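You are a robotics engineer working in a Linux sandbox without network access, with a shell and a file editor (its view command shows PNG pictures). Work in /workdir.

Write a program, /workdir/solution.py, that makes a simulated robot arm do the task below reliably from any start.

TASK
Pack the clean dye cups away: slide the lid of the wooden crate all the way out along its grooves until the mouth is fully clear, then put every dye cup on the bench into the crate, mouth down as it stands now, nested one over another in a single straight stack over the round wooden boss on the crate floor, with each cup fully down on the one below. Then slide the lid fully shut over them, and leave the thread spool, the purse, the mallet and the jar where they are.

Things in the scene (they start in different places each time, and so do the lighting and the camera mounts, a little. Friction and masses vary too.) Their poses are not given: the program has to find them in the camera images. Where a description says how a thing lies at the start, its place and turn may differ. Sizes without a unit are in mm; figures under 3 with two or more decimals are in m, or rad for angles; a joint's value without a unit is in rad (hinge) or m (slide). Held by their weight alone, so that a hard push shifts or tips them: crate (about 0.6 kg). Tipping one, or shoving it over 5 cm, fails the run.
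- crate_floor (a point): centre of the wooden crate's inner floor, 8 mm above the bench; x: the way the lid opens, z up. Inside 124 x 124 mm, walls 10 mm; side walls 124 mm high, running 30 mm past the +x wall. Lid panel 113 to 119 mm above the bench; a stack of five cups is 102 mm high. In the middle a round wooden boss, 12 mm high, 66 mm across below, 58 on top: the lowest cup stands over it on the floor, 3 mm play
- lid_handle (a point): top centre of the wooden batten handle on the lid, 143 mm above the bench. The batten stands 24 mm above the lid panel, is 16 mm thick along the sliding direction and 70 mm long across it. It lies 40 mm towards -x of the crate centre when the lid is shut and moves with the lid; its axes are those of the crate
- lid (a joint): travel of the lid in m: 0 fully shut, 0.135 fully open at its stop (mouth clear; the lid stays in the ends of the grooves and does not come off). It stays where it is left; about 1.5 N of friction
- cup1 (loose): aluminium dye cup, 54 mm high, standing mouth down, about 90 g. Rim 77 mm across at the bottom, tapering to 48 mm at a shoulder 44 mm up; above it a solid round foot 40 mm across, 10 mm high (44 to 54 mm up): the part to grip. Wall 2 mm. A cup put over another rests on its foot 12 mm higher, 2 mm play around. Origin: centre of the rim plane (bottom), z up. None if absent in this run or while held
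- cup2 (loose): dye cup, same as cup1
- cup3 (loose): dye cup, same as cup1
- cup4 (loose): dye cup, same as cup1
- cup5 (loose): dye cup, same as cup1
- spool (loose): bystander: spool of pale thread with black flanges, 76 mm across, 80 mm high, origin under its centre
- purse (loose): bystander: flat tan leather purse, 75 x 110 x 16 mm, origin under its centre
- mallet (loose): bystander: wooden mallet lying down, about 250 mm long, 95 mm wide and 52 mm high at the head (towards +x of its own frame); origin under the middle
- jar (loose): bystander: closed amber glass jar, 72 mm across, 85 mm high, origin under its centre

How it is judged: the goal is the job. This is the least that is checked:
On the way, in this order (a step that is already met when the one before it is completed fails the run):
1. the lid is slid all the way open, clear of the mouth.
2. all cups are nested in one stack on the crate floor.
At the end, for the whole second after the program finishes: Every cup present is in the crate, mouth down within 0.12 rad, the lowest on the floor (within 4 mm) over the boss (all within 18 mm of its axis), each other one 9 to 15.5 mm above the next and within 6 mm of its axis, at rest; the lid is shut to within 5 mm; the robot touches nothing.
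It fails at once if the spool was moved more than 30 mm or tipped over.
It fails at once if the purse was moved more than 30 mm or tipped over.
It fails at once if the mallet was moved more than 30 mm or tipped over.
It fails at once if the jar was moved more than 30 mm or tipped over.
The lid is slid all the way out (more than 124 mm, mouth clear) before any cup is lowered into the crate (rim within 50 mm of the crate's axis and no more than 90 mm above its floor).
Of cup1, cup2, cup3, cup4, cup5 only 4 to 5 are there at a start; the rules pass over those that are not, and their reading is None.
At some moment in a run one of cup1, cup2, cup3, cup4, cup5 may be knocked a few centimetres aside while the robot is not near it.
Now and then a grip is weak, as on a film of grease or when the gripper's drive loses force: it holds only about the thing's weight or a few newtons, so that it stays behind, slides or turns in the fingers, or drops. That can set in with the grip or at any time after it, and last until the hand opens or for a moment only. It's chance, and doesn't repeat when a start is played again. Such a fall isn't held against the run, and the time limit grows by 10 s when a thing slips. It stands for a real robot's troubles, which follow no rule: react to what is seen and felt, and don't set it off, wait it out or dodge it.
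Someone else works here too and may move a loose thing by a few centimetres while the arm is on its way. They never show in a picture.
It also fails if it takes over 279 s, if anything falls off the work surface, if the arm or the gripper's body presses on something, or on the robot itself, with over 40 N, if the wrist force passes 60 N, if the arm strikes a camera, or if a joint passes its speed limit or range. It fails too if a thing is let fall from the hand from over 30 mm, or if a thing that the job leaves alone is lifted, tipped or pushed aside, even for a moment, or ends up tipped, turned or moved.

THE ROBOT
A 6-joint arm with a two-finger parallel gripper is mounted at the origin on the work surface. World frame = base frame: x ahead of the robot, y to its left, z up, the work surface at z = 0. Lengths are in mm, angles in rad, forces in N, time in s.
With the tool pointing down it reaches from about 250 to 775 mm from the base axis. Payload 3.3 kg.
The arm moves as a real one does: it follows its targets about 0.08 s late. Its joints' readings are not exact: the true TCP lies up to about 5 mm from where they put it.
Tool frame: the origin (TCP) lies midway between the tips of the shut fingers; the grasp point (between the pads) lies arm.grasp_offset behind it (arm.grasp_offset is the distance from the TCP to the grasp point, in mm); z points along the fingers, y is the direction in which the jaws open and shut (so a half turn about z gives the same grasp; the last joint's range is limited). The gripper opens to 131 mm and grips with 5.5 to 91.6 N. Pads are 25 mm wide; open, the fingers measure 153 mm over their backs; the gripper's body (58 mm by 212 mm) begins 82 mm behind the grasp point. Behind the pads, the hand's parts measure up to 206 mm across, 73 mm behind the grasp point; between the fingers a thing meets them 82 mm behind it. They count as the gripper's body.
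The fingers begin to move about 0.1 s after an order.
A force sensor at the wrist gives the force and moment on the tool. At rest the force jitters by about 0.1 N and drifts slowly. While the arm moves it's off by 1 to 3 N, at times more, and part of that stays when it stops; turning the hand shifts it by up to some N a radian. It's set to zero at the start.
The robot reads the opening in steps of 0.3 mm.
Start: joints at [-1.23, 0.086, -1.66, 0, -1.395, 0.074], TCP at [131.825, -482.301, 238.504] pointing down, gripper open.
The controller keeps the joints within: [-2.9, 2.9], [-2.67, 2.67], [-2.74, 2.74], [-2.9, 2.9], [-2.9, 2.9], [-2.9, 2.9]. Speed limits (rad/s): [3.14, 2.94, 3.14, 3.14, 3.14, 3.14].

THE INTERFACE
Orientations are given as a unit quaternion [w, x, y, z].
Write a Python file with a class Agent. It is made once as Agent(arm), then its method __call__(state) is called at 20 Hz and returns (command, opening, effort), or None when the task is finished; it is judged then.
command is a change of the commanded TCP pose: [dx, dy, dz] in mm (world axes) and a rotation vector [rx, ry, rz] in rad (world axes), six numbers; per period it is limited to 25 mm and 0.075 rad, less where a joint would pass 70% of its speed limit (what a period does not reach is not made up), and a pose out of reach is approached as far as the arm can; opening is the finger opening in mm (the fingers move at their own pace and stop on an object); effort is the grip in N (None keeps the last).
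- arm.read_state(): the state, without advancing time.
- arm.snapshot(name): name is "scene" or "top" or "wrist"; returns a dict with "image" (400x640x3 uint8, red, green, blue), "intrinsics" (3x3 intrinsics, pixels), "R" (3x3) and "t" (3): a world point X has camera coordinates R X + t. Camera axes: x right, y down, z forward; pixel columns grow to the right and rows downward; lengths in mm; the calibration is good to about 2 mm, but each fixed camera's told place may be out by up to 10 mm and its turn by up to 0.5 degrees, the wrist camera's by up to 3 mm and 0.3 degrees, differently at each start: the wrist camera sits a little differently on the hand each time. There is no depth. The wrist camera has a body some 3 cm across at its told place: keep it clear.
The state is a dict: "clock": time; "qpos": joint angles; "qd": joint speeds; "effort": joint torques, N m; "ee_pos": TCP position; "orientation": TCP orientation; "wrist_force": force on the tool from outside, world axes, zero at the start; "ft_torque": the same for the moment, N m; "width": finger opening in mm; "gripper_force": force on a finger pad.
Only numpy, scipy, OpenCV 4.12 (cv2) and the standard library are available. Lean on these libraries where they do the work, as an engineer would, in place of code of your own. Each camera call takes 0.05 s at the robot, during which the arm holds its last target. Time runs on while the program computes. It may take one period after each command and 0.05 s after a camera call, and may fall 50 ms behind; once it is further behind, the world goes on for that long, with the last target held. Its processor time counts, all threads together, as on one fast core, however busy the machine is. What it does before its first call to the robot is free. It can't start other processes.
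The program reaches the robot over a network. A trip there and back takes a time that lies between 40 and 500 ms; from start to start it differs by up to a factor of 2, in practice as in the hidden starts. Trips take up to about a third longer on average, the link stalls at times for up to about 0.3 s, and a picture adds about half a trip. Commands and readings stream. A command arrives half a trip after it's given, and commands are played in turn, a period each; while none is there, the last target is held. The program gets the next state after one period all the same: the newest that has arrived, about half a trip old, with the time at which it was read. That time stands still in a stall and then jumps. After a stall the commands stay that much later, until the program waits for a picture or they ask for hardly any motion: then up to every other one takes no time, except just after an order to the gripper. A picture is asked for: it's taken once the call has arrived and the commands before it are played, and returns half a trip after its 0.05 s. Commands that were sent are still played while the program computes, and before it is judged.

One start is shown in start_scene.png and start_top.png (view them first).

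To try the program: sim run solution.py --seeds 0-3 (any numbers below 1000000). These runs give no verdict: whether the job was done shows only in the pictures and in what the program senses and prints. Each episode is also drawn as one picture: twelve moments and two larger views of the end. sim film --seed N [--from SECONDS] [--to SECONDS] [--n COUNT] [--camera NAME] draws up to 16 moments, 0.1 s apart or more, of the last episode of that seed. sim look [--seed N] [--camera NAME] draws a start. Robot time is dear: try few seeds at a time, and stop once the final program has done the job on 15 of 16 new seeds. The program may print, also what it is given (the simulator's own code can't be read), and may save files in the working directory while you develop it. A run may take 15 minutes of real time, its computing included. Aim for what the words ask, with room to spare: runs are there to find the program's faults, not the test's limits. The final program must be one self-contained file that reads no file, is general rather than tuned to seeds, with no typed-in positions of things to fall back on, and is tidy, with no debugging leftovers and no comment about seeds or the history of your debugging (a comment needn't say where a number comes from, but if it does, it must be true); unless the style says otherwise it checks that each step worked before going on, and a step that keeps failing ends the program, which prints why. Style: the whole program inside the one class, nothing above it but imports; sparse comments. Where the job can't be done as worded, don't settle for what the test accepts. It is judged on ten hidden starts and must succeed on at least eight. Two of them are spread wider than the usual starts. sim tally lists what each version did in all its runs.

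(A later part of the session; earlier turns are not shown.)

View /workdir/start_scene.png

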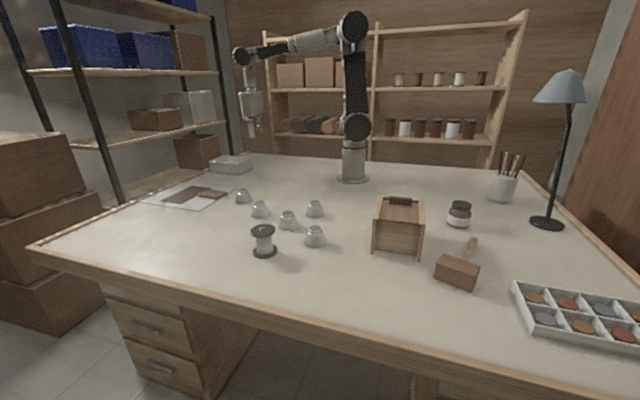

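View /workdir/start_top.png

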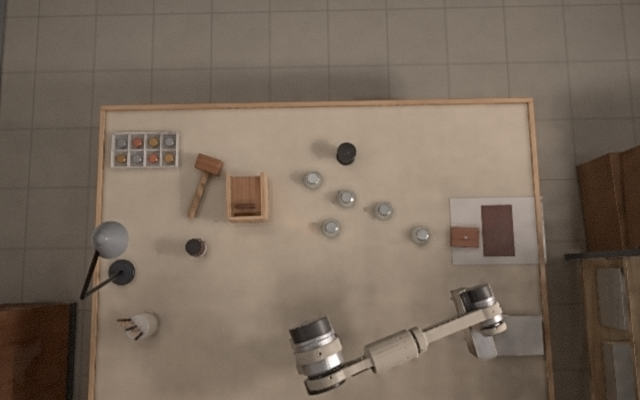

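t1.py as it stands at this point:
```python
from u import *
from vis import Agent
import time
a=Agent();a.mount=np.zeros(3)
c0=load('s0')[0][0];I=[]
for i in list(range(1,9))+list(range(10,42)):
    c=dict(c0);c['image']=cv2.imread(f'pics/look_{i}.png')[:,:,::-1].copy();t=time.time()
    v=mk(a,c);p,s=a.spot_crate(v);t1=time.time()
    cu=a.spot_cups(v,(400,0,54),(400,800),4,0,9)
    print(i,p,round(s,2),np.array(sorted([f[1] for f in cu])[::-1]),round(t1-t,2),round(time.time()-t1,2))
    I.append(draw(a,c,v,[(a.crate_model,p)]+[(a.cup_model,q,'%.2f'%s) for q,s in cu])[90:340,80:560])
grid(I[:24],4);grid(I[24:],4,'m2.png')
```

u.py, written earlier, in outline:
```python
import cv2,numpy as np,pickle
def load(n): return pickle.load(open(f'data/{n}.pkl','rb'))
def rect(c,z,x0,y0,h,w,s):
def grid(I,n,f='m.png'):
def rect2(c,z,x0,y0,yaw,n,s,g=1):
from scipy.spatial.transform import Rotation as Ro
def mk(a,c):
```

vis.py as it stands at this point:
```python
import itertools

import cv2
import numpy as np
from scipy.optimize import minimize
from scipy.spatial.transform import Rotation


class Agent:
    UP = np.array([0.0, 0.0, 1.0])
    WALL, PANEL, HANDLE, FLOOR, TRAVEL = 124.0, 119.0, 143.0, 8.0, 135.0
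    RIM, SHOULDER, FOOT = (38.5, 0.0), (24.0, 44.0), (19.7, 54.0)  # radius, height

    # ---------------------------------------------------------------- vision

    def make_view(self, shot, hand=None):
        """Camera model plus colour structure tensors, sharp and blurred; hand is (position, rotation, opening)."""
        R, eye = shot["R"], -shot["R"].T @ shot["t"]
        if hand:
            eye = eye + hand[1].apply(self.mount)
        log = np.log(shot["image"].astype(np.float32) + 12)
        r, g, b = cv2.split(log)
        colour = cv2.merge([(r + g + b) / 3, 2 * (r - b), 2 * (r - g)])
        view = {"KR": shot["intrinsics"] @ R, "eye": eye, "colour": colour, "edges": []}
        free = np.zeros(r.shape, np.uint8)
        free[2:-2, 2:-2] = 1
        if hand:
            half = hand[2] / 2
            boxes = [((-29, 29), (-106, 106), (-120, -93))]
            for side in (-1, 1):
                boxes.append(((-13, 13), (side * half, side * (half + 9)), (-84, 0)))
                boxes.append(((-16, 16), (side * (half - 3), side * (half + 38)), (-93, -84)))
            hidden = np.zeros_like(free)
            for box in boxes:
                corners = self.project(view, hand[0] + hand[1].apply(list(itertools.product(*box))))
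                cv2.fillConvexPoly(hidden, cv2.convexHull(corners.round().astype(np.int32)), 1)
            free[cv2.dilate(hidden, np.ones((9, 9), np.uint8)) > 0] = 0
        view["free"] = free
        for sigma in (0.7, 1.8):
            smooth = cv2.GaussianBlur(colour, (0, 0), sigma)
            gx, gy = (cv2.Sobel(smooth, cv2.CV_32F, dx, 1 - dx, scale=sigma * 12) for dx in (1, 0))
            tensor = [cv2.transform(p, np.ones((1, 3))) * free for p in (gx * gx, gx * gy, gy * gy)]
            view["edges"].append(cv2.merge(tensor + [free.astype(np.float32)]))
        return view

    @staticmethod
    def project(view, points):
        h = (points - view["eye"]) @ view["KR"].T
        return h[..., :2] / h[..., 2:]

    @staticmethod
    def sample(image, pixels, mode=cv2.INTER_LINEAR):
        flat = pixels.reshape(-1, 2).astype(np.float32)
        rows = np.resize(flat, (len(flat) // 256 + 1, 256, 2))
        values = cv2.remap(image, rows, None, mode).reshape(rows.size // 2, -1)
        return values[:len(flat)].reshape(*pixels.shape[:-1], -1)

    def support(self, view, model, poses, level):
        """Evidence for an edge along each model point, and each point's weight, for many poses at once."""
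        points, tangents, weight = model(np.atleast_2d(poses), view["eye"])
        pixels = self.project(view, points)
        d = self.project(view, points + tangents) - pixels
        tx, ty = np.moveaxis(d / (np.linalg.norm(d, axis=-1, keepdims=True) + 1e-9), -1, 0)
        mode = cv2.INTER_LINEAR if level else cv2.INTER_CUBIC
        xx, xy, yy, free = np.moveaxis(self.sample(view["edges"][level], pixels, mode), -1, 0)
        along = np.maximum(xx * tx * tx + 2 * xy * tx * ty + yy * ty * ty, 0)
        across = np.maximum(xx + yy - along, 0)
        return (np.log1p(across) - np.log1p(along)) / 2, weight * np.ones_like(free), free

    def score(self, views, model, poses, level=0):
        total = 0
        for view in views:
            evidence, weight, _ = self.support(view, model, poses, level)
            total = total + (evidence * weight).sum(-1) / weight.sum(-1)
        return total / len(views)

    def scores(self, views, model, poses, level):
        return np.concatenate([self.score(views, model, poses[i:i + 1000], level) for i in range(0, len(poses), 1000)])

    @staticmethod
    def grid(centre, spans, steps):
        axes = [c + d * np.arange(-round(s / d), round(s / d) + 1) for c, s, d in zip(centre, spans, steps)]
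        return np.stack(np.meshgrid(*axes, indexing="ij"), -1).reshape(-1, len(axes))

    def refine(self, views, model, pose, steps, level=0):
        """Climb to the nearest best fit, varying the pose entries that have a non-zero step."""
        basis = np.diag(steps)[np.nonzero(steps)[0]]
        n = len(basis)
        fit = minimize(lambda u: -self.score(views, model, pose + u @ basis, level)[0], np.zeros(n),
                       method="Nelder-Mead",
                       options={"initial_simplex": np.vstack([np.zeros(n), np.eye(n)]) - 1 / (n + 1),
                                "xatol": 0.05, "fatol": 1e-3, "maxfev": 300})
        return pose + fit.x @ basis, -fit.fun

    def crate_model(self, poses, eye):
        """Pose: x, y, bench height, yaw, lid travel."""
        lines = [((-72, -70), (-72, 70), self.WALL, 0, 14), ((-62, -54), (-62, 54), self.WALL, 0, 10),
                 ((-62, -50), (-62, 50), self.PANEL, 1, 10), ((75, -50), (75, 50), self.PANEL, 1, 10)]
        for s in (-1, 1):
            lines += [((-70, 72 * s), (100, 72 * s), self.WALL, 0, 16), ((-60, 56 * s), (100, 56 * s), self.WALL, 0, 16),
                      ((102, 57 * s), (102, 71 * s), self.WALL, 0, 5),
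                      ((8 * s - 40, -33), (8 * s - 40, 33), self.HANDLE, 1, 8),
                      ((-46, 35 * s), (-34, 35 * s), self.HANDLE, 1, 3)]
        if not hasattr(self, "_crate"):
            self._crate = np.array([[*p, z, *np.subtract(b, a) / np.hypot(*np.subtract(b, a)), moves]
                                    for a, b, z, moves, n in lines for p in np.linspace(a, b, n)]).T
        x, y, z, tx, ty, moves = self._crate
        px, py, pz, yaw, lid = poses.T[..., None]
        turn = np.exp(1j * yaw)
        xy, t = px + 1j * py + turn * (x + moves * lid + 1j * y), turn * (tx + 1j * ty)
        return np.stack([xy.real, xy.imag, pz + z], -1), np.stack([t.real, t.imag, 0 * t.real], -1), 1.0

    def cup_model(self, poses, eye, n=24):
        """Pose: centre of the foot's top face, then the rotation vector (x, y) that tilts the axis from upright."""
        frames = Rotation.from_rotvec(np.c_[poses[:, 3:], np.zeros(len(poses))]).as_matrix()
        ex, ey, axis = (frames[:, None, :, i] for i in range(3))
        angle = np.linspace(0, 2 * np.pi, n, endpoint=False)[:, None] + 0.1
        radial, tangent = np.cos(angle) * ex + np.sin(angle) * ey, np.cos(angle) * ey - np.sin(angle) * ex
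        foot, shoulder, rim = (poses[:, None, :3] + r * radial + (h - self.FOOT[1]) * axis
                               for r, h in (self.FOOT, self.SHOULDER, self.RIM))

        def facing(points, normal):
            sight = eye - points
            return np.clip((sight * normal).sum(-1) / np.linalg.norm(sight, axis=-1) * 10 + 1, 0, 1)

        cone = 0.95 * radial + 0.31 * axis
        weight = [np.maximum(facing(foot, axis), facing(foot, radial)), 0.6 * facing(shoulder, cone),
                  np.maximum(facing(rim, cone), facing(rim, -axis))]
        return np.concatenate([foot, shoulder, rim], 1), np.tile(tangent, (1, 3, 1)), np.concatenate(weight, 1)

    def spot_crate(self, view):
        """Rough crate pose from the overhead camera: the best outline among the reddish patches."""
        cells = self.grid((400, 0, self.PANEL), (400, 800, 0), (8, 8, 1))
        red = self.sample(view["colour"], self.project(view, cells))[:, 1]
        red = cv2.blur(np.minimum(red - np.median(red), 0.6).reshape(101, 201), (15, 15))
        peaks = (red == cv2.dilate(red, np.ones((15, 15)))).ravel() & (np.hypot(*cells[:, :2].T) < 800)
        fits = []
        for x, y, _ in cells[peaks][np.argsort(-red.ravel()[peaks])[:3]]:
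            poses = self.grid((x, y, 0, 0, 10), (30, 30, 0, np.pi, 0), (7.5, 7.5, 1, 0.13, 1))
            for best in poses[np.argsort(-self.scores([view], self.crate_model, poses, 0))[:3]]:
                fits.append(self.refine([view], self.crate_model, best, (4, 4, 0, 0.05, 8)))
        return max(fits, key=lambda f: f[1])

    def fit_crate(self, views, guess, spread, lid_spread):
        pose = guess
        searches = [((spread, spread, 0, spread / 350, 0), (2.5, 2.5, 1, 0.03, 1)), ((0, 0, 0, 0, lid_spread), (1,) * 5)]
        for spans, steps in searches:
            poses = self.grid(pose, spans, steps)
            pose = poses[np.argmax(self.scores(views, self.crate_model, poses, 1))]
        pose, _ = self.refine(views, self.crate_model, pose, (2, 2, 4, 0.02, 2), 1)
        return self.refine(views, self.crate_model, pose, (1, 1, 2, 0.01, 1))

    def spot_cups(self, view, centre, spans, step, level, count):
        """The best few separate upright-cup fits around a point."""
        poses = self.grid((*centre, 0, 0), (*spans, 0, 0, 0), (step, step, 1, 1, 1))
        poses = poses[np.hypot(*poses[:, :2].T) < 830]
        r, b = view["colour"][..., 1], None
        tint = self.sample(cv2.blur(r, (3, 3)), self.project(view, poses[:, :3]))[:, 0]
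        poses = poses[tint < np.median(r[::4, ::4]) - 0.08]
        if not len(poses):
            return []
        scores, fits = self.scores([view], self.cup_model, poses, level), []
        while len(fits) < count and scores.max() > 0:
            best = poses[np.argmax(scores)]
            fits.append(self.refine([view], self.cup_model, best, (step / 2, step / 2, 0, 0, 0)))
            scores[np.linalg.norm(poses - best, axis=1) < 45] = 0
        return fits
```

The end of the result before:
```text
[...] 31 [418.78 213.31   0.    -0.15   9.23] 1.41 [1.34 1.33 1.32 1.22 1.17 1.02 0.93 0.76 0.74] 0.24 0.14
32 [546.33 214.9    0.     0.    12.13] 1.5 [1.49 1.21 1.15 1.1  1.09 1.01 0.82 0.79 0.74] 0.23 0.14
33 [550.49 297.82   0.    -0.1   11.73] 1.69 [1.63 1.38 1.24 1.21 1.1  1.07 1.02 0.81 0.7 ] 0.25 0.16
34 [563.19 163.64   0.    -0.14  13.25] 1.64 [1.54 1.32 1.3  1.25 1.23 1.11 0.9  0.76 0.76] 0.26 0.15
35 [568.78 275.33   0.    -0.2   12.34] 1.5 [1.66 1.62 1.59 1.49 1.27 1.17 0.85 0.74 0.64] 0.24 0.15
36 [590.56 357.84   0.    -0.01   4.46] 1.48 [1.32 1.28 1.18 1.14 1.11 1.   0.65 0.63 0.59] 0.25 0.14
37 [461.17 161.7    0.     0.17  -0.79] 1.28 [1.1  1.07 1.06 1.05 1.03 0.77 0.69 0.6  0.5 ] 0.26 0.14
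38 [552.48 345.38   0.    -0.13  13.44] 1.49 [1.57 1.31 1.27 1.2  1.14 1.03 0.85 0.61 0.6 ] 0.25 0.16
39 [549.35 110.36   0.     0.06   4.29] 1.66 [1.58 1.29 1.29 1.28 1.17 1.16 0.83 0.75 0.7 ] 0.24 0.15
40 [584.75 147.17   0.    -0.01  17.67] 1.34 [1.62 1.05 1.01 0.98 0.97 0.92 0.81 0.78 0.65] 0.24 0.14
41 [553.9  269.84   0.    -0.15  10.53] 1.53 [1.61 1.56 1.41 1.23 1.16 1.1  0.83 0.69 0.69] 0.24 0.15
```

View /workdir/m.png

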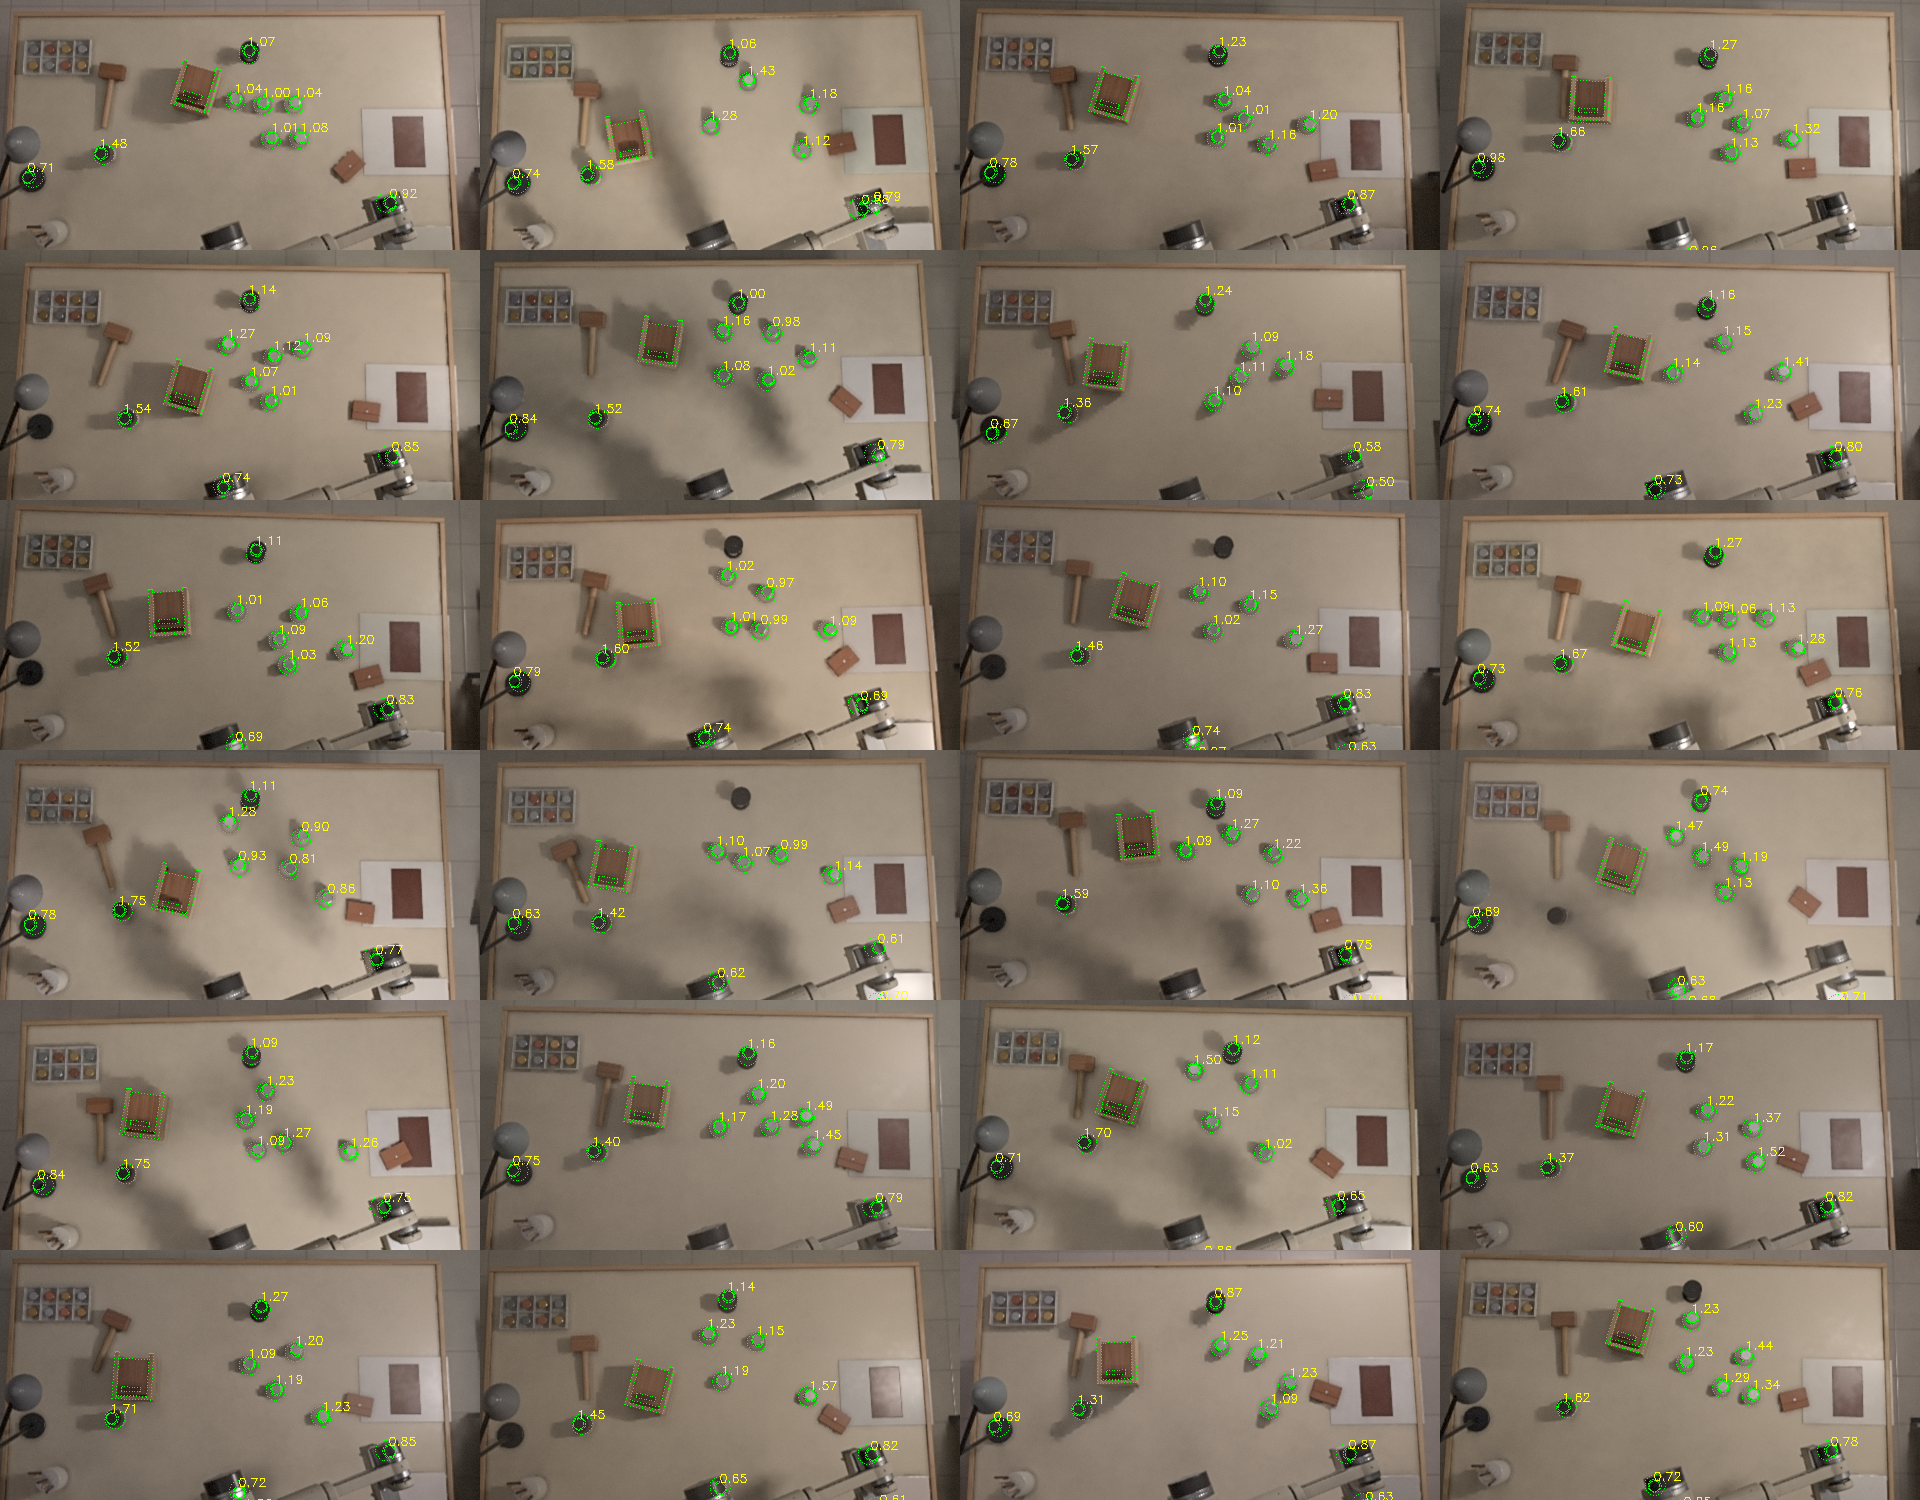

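```bash
cd /workdir; python3 - <<'E'
s=open('vis.py').read()
a=s.index('        r, b = view["colour"]');b=s.index('        if not len(poses)')
s=s[:a]+'''        colour = self.sample(cv2.blur(view["colour"], (3, 3)), self.project(view, poses[:, :3]))
        light, tint, _ = (colour - np.median(view["colour"][:300:4, ::4], axis=(0, 1))).T
        poses = poses[(tint < -0.08) & (light > -0.45)]
'''+s[b:]
open('vis.py','w').write(s)
E
python3 t1.py | cut -d']' -f2- | head -40
cat > t2.py <<'E'
from u import *
from vis import Agent
import time
a=Agent();a.mount=np.zeros(3);I=[]
P,_=load('m0')
for i,g in ((0,[540,300,0,-.15,10]),(1,[510,330,0,-.05,10]),(2,[524,317,0,-.1,10]),(3,[524,317,0,-.1,10]),(6,[640,305,0,-.1,10]),(7,[640,305,0,-.1,10])):
    t=time.time();v=mk(a,P[i]);t1=time.time();p,s=a.fit_crate([v],np.array(g,float),25,20);print(i,p[:3],p[3].round(4),p[4].round(1),s,t1-t,time.time()-t1)
    I.append(draw(a,P[i],v,[(a.crate_model,p)]))
for c in [P[10],P[11],P[12],P[13],P[14]]+[load(f's{k}')[0][4] for k in range(4)]:
    v=mk(a,c);t=time.time();F=a.spot_cups(v,(*c['st']['ee_pos'][:2],54),(250,300),3,1,5);t=time.time()-t
    G=[a.refine([v],a.cup_model,q,(1,1,3,0,0)) for q,s in F]
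    print(t);[print('  ',f[0][:3],round(f[1],2),g[0][:3],round(g[1],2)) for f,g in zip(F,G)]
    I.append(draw(a,c,v,[(a.cup_model,q,'%.2f'%s) for q,s in G]))
grid([i[:320] for i in I],3)
E
python3 t2.py
```

View /workdir/m.png

```text
 1.72 [1.08 1.04 1.04 1.01 1.   0.74 0.71 0.52 0.41] 0.25 0.1
 1.51 [1.43 1.28 1.18 1.12 1.06 0.79 0.6  0.51 0.49] 0.23 0.13
 1.6 [1.2  1.16 1.05 1.04 1.01 1.01 0.73 0.65 0.55] 0.29 0.12
 1.57 [1.32 1.16 1.16 1.13 1.07 0.96 0.6  0.57 0.5 ] 0.24 0.13
 1.57 [1.27 1.12 1.09 1.07 1.01 0.69 0.62 0.55 0.54] 0.24 0.12
 1.39 [1.16 1.11 1.08 1.02 1.   0.98 0.79 0.79 0.61] 0.24 0.12
 1.38 [1.24 1.18 1.11 1.1  1.09 0.57 0.54 0.53 0.5 ] 0.24 0.12
 1.63 [1.41 1.23 1.15 1.14 0.73 0.59 0.47 0.43 0.43] 0.23 0.1
 1.78 [1.2  1.09 1.06 1.03 1.01 0.73 0.69 0.53 0.47] 0.23 0.15
 1.59 [1.09 1.02 1.01 0.99 0.97 0.69 0.63 0.61 0.6 ] 0.24 0.11
 1.44 [1.27 1.15 1.1  1.02 0.97 0.74 0.63 0.51 0.49] 0.23 0.11
 1.53 [1.28 1.13 1.13 1.09 1.06 0.65 0.55 0.55 0.54] 0.22 0.13
 1.5 [1.28 0.93 0.9  0.86 0.81 0.73 0.65 0.57 0.53] 0.23 0.09
 1.27 [1.14 1.1  1.07 0.99 0.7  0.62 0.61 0.57 0.54] 0.23 0.13
 1.64 [1.36 1.27 1.22 1.1  1.09 1.06 0.9  0.71 0.7 ] 0.24 0.15
 1.34 [1.49 1.47 1.19 1.13 0.71 0.68 0.63 0.6  0.56] 0.24 0.12
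 1.24 [1.27 1.26 1.23 1.19 1.09 0.75 0.71 0.64 0.64] 0.24 0.12
 1.5 [1.49 1.45 1.28 1.2  1.17 0.63 0.63 0.52 0.5 ] 0.23 0.1
 1.2 [1.5  1.15 1.12 1.11 1.02 0.86 0.66 0.63 0.63] 0.24 0.13
 1.5 [1.52 1.37 1.31 1.22 0.6  0.6  0.59 0.51 0.44] 0.26 0.1
 1.48 [1.23 1.2  1.19 1.09 1.06 0.72 0.61 0.53 0.53] 0.26 0.11
 1.46 [1.57 1.23 1.19 1.15 1.14 0.65 0.61 0.56 0.55] 0.23 0.14
 1.58 [1.25 1.23 1.21 1.09 0.63 0.57 0.56 0.36 0.34] 0.24 0.11
 1.61 [1.44 1.34 1.29 1.23 1.23 0.85 0.78 0.62 0.62] 0.23 0.12
 1.6 [1.37 1.17 1.14 1.11 1.07 0.63 0.59 0.51 0.48] 0.24 0.11
 1.39 [1.48 1.12 1.02 1.   0.94 0.88 0.71 0.71 0.55] 0.23 0.14
 1.54 [1.22 1.18 1.15 1.12 1.08 1.06 0.72 0.61 0.59] 0.24 0.16
 1.62 [1.13 1.1  1.07 1.03 0.94 0.88 0.66 0.62 0.48] 0.23 0.13
 1.57 [1.18 1.12 1.08 1.05 1.04 0.69 0.52 0.49 0.45] 0.23 0.12
 1.41 [1.32 1.22 1.17 1.02 0.74 0.64 0.56 0.56 0.53] 0.23 0.12
 1.5 [1.21 1.15 1.1  1.09 0.9  0.82 0.79 0.55 0.55] 0.24 0.12
 1.69 [1.38 1.24 1.21 1.07 1.02 0.72 0.7  0.61 0.45] 0.26 0.11
 1.64 [1.32 1.3  1.23 1.11 0.9  0.76 0.62 0.6  0.59] 0.27 0.12
 1.5 [1.62 1.59 1.49 1.27 0.84 0.64 0.62 0.52 0.5 ] 0.23 0.12
 1.48 [1.28 1.14 1.11 1.   0.65 0.62 0.49 0.42 0.38] 0.24 0.11
 1.28 [1.1  1.07 1.06 1.03 0.77 0.5  0.5  0.48 0.48] 0.24 0.11
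 1.49 [1.31 1.27 1.2  1.14 0.65 0.61 0.61 0.6  0.58] 0.24 0.14
 1.66 [1.29 1.29 1.17 1.16 0.75 0.7  0.59 0.45 0.43] 0.25 0.13
 1.34 [1.62 1.01 0.98 0.97 0.92 0.81 0.65 0.63 0.51] 0.24 0.12
 1.53 [1.61 1.41 1.23 1.1  0.73 0.66 0.62 0.61 0.55] 0.25 0.12
0 [531.78 315.48   2.68] -0.0979 11.8 1.5878692978549742 0.019449949264526367 0.05982089042663574
1 [532.98 315.31   3.34] -0.1015 10.5 1.5093341977971557 0.013960838317871094 0.04676628112792969
2 [536.31 316.75   1.46] -0.1018 8.9 1.199054066076756 0.013151407241821289 0.048217058181762695
3 [534.65 316.93   2.11] -0.1017 10.8 0.8685937326521712 0.014186620712280273 0.05488109588623047
6 [653.26 304.91   1.32] -0.0863 9.4 1.1814184537690364 0.014768362045288086 0.04485821723937988
7 [650.92 305.48   2.71] -0.0962 9.8 1.1902409198866992 0.011833667755126953 0.04810452461242676
0.04670906066894531
   [426.95 -31.39  54.  ] 1.48 [428.05 -32.07  58.27] 1.53
   [ 508.41 -198.06   54.  ] 1.28 [ 508.08 -197.72   54.  ] 1.28
   [ 547.52 -313.9    54.  ] 0.29 [ 547.96 -313.87   50.19] 0.26
   [391.62  -3.7   54.  ] 0.07 [391.22  -1.72  50.4 ] 0.09
   [326.83  63.56  54.  ] 0.02 [325.8   63.77  55.33] 0.02
0.043959617614746094
   [ 508.95 -199.48   54.  ] 1.22 [ 507.97 -197.25   57.86] 1.29
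   [427.46 -31.33  54.  ] 1.24 [427.82 -31.58  55.11] 1.26
   [392.1   -2.59  54.  ] 0.11 [392.15  -2.52  53.99] 0.11
   [368.45  82.12  54.  ] 0.02 [367.48  82.89  56.82] 0.02
   [ 372.43 -245.48   54.  ] 0.01 [ 372.35 -245.72   53.81] 0.01
0.04775404930114746
   [ 508.58 -199.47   54.  ] 1.34 [ 508.45 -198.36   56.39] 1.43
   [427.01 -30.82  54.  ] 1.27 [427.96 -31.27  56.47] 1.35
   [384.87  -5.49  54.  ] 0.05 [384.1   -4.31  50.93] 0.09
   [ 384.23 -232.16   54.  ] 0.04 [ 384.38 -231.89   54.38] 0.04
   [ 408.45 -152.52   54.  ] 0.04 [ 408.18 -152.8    53.22] 0.04
0.04626202583312988
   [ 509.11 -199.3    54.  ] 1.34 [ 509.18 -199.49   53.61] 1.34
   [426.63 -30.66  54.  ] 1.34 [426.77 -30.48  55.15] 1.36
   [ 386.08 -107.57   54.  ] 0.08 [ 386.3  -108.24   54.25] 0.09
   [ 384.22 -174.15   54.  ] 0.08 [ 383.94 -174.27   53.48] 0.09
   [386.9  -54.59  54.  ] 0.09 [386.84 -54.58  53.79] 0.08
0.0644376277923584
   [426.92 -31.41  54.  ] 1.46 [427.13 -31.49  55.04] 1.46
   [ 507.3  -197.53   54.  ] 1.35 [ 507.18 -196.95   55.6 ] 1.37
   [ 556.67 -376.47   54.  ] 1.09 [ 556.66 -376.22   54.28] 1.09
   [ 592.47 -220.4    54.  ] 0.32 [ 594.48 -224.46   45.5 ] 0.35
   [ 556.94 -324.11   54.  ] 0.34 [ 556.83 -324.01   54.17] 0.34
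0.058611392974853516
   [ 591.51 -251.48   54.  ] 1.31 [ 591.52 -251.45   54.22] 1.32
   [605.29 -21.04  54.  ] 1.31 [604.92 -21.37  56.47] 1.32
   [ 587.97 -127.28   54.  ] 1.26 [ 587.88 -127.06   55.18] 1.27
   [ 454.23 -159.23   54.  ] 1.3 [ 453.88 -159.52   52.05] 1.3
   [ 454.19 -271.63   54.  ] 1.35 [ 454.04 -271.84   53.63] 1.36
0.04909992218017578
   [509.5    5.39  54.  ] 1.32 [509.48   5.14  55.17] 1.32
   [ 407.83 -353.82   54.  ] 1.3 [ 407.85 -353.96   53.75] 1.29
   [ 590.2  -387.69   54.  ] 1.31 [ 590.22 -387.57   54.22] 1.31
   [ 684.76 -146.63   54.  ] 1.04 [ 684.93 -146.7    53.37] 1.04
   [ 328.79 -377.72   54.  ] 0.05 [ 328.43 -377.78   53.31] 0.05
0.0498197078704834
   [ 624.62 -243.03   54.  ] 1.39 [ 624.63 -243.01   54.1 ] 1.39
   [ 507.13 -197.25   54.  ] 1.37 [ 507.66 -193.47   69.26] 1.43
   [411.75 -97.25  54.  ] 1.46 [411.18 -97.31  52.24] 1.46
   [ 553.99 -376.4    54.  ] 1.35 [ 553.99 -376.39   54.01] 1.35
   [335.8   69.42  54.  ] 0.02 [331.47  72.2   42.64] 0.02
0.07279324531555176
   [ 484.65 -222.59   54.  ] 1.51 [ 484.42 -222.68   53.9 ] 1.51
   [500.82 -50.18  54.  ] 1.38 [500.7  -50.05  52.56] 1.38
   [ 569.64 -386.51   54.  ] 1.4 [ 569.28 -379.78   64.25] 1.48
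   [ 674.7  -247.66   54.  ] 1.14 [ 674.63 -247.87   52.89] 1.14
   [678.24 -52.64  54.  ] 1.2 [679.86 -52.09  47.71] 1.23
```

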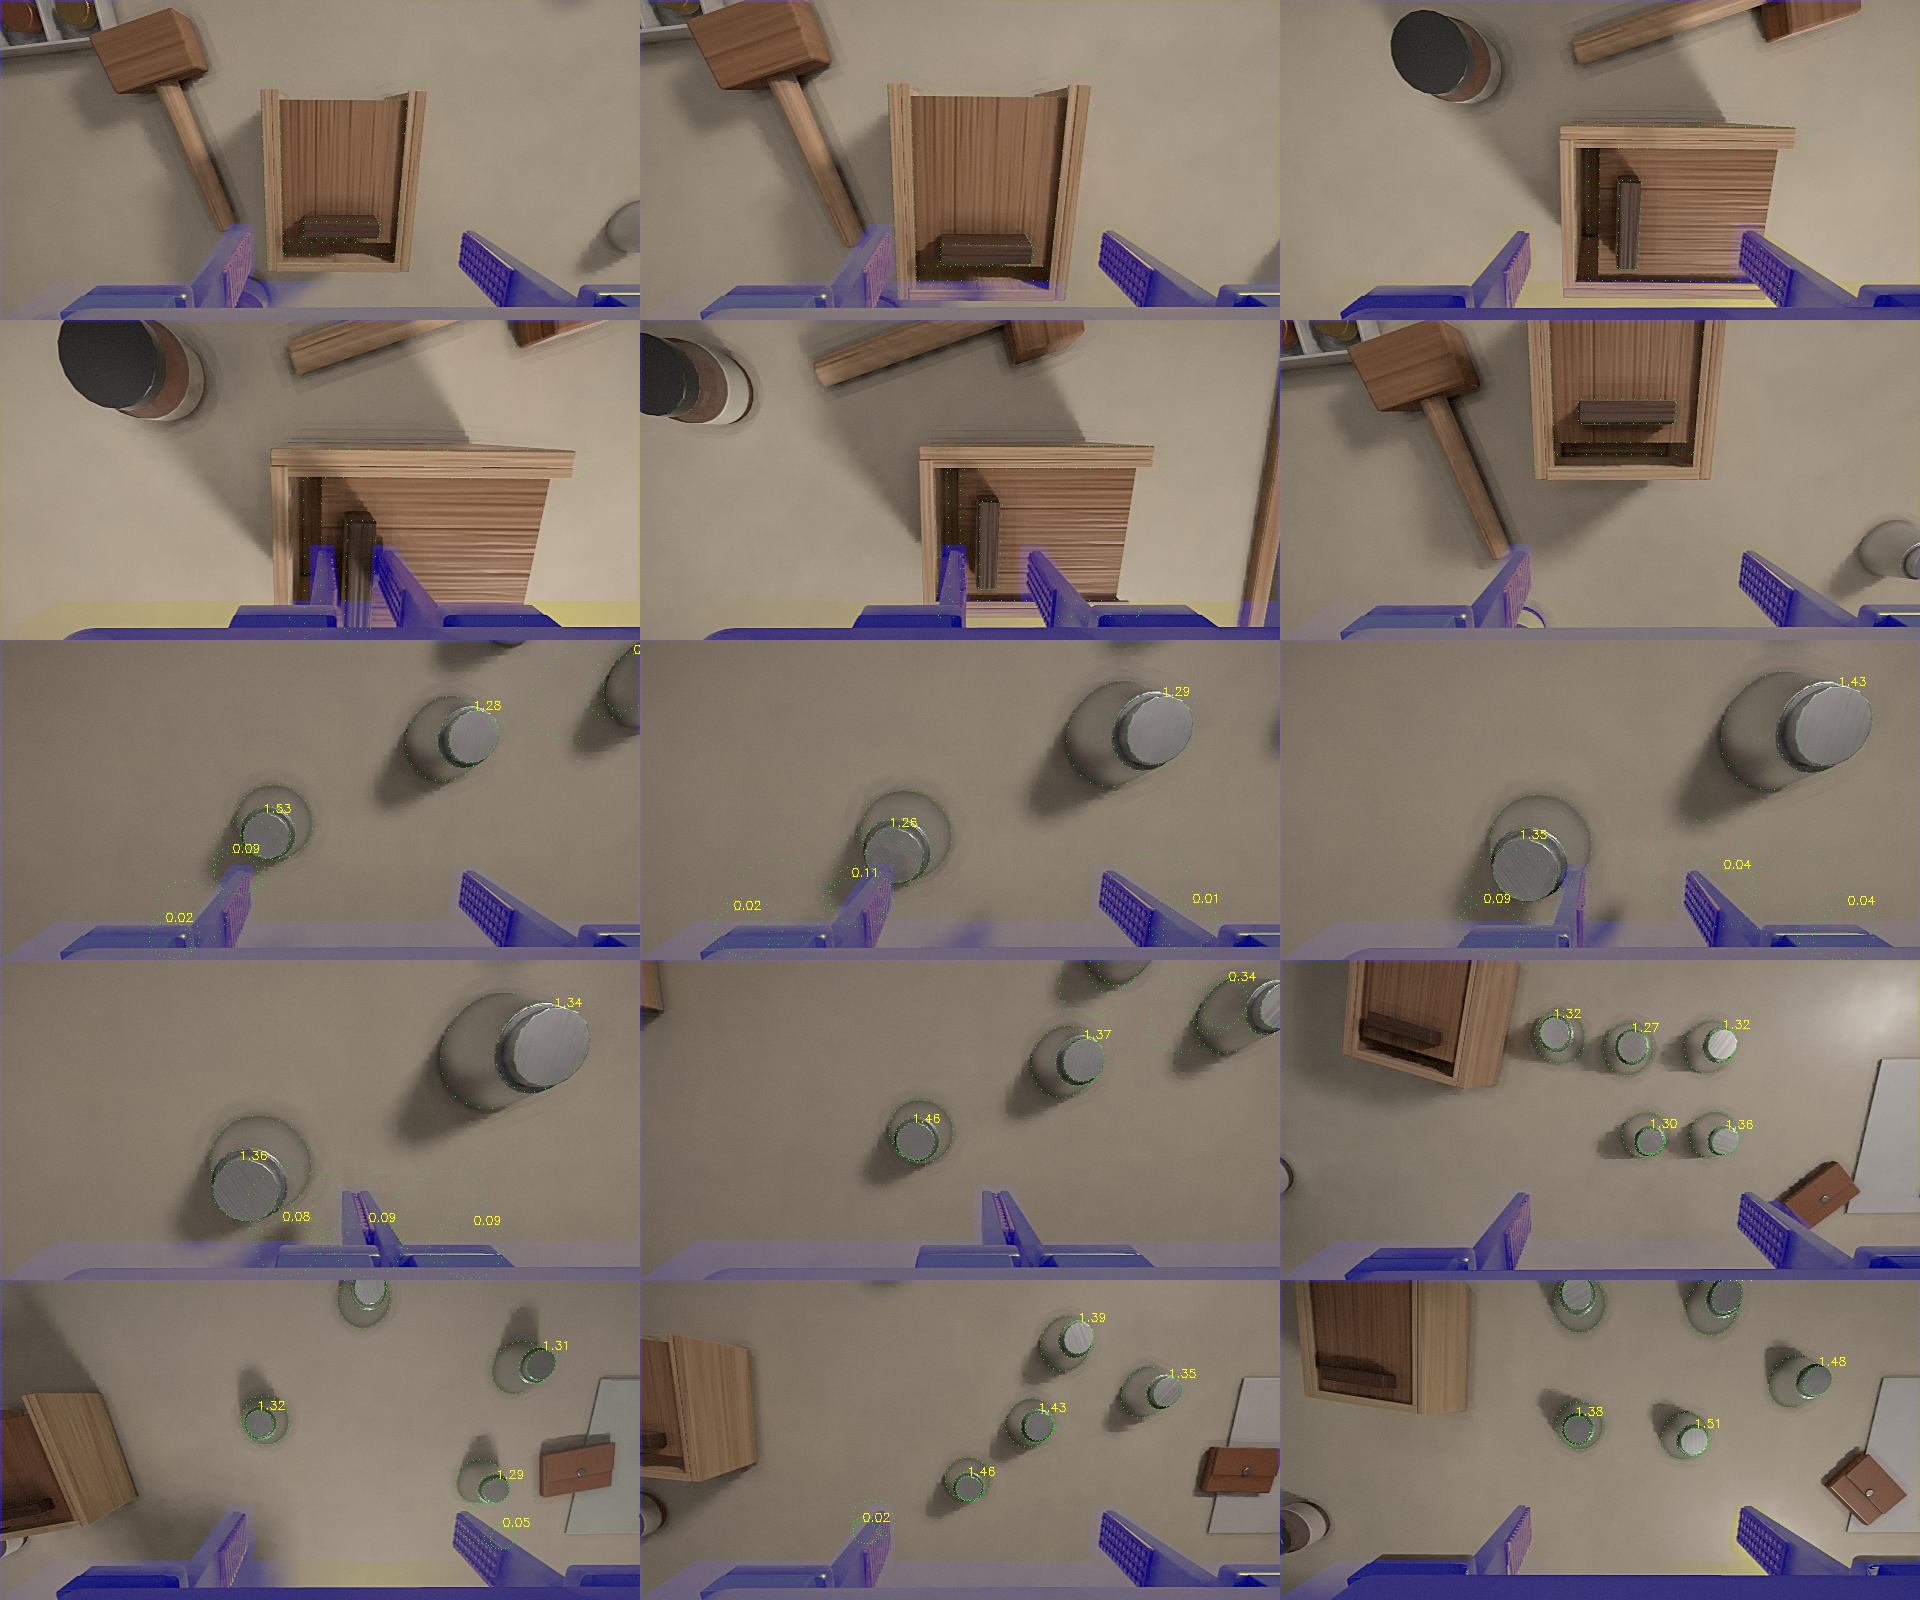

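```bash
cd /workdir; cat > t3.py <<'E'
from u import *
from vis import Agent
a=Agent();a.mount=np.zeros(3);I=[]
P,_=load('m0')
for i,g in ((0,[523,316,2.7,-.1,19]),(1,[523,316,2.7,-.1,19]),(2,[525.5,317,2.7,-.1,19]),(3,[525,317,2.7,-.1,19]),(6,[643,305,2,-.09,19]),(7,[641,305,2.7,-.1,19])):
    v=mk(a,P[i]);p,s=a.refine([v],a.crate_model,np.array(g,float),(1,1,2,.01,1));print(i,p[:3],p[3].round(4),p[4].round(1),s)
    e,w,f=a.support(v,a.crate_model,p,0);ns=np.cumsum([14,10,10,10,16,16,5,8,3,16,16,5,8])
    print(np.array([x.mean() for x in np.split(e[0],ns)]))
    c,si=np.cos(p[3]),np.sin(p[3])
    L=np.array([[-67,0,124],[-67,30,124],[0,64,124],[0,-64,124],[95,64,124],[95,-64,124],[-78,0,124],[-78,30,124],[110,64,124],[110,-64,124],[30,0,119],[-21,0,143]],float)
    W=np.c_[p[0]+c*L[:,0]-si*L[:,1],p[1]+si*L[:,0]+c*L[:,1],L[:,2]+p[2]]
    print((a.sample(cv2.blur(v['colour'],(3,3)),a.project(v,W))-np.median(v['colour'][:300],axis=(0,1))).T)
E
sed -i 's/((-29, 29), (-106, 106), (-120, -93))/((-24, 24), (-106, 106), (-100, -93))/; s/((-16, 16), (side/((-14, 14), (side/' vis.py; python3 t3.py
```

```text
0 [524.23 316.63   3.27] -0.1029 19.6 1.8011509790960027
[ 1.75  1.76  0.99  2.04  2.13  2.72  1.47  1.18  0.75  1.83  2.49  1.41  0.88 -0.07]
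[[-0.08 -0.1  -0.13 -0.21 -0.12 -0.18  0.04 -0.26  0.09  0.11 -0.22 -0.78]
 [ 0.4   0.44  0.5   0.59  0.48  0.53 -0.01  0.03 -0.03  0.    0.62  0.39]
 [ 0.21  0.23  0.25  0.3   0.25  0.28 -0.01  0.02 -0.01  0.    0.35  0.33]]
1 [524.37 316.46   3.22] -0.1084 19.2 1.7014538375647286
[0.   1.46 1.66 2.24 2.07 2.71 1.2  1.69 0.92 1.65 2.37 1.28 1.59 0.74]
[[-0.34 -0.23 -0.15 -0.17 -0.07 -0.05  0.05 -0.1   0.1   0.13 -0.21 -0.78]
 [ 0.45  0.49  0.48  0.55  0.45  0.44 -0.04 -0.01 -0.03 -0.01  0.64  0.4 ]
 [ 0.23  0.25  0.24  0.28  0.24  0.24 -0.02 -0.01 -0.01 -0.01  0.36  0.33]]
2 [525.3  317.41   3.47] -0.1066 19.6 1.5807995248999167
[1.88 1.61 2.11 1.35 0.   2.49 0.   1.19 0.95 2.21 2.3  1.08 1.25 1.5 ]
[[-0.    0.02 -0.05 -0.19 -0.01 -0.09 -0.2  -0.34  0.11 -0.81 -0.17 -0.62]
 [ 0.39  0.38  0.41  0.56  0.36  0.42  0.04  0.08 -0.01  1.01  0.5   0.21]
 [ 0.2   0.2   0.22  0.29  0.2   0.23  0.02  0.04 -0.01  0.45  0.3   0.22]]
3 [525.21 318.59   3.92] -0.1063 19.8 1.06705885994046
[1.22 1.31 0.76 1.56 0.   0.   0.   1.37 0.   1.89 2.69 1.15 0.5  0.71]
[[ 0.02 -0.26 -0.01 -0.72 -0.   -0.59  0.11 -0.31  0.16 -0.59 -0.08 -0.54]
 [ 0.37  0.42  0.42  0.26  0.41  0.28 -0.01  0.07 -0.02  0.26  0.4   0.17]
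 [ 0.19  0.21  0.22  0.11  0.22  0.12 -0.    0.04 -0.01  0.11  0.26  0.2 ]]
6 [643.18 306.03   3.34] -0.0966 18.3 1.3311066197561043
[ 1.01  2.19  0.96  2.23  0.    1.61 -0.21  1.05  1.07  2.35  1.97  1.16  0.74  0.42]
[[-0.09 -0.11 -0.14 -0.19 -0.15 -0.39 -0.32 -0.42  0.12 -0.35 -0.19 -0.61]
 [ 0.42  0.45  0.52  0.56  0.48  0.01  0.09  0.09 -0.02 -0.03  0.49  0.23]
 [ 0.21  0.23  0.26  0.29  0.25  0.01  0.05  0.05 -0.01 -0.02  0.3   0.24]]
7 [640.91 306.6    2.84] -0.107 18.7 1.2955758350488453
[2.08 1.71 1.6  0.   1.3  1.67 0.   1.26 1.26 1.28 1.34 0.   1.14 2.2 ]
[[ 0.07 -0.01 -0.09 -0.12 -4.9  -4.9  -0.34 -0.33 -4.9  -4.9  -0.22 -0.63]
 [ 0.37  0.43  0.47  0.49 -0.41 -0.41  0.09  0.05 -0.41 -0.41  0.6   0.3 ]
 [ 0.19  0.22  0.25  0.27 -0.18 -0.18  0.04  0.02 -0.18 -0.18  0.35  0.29]]
```

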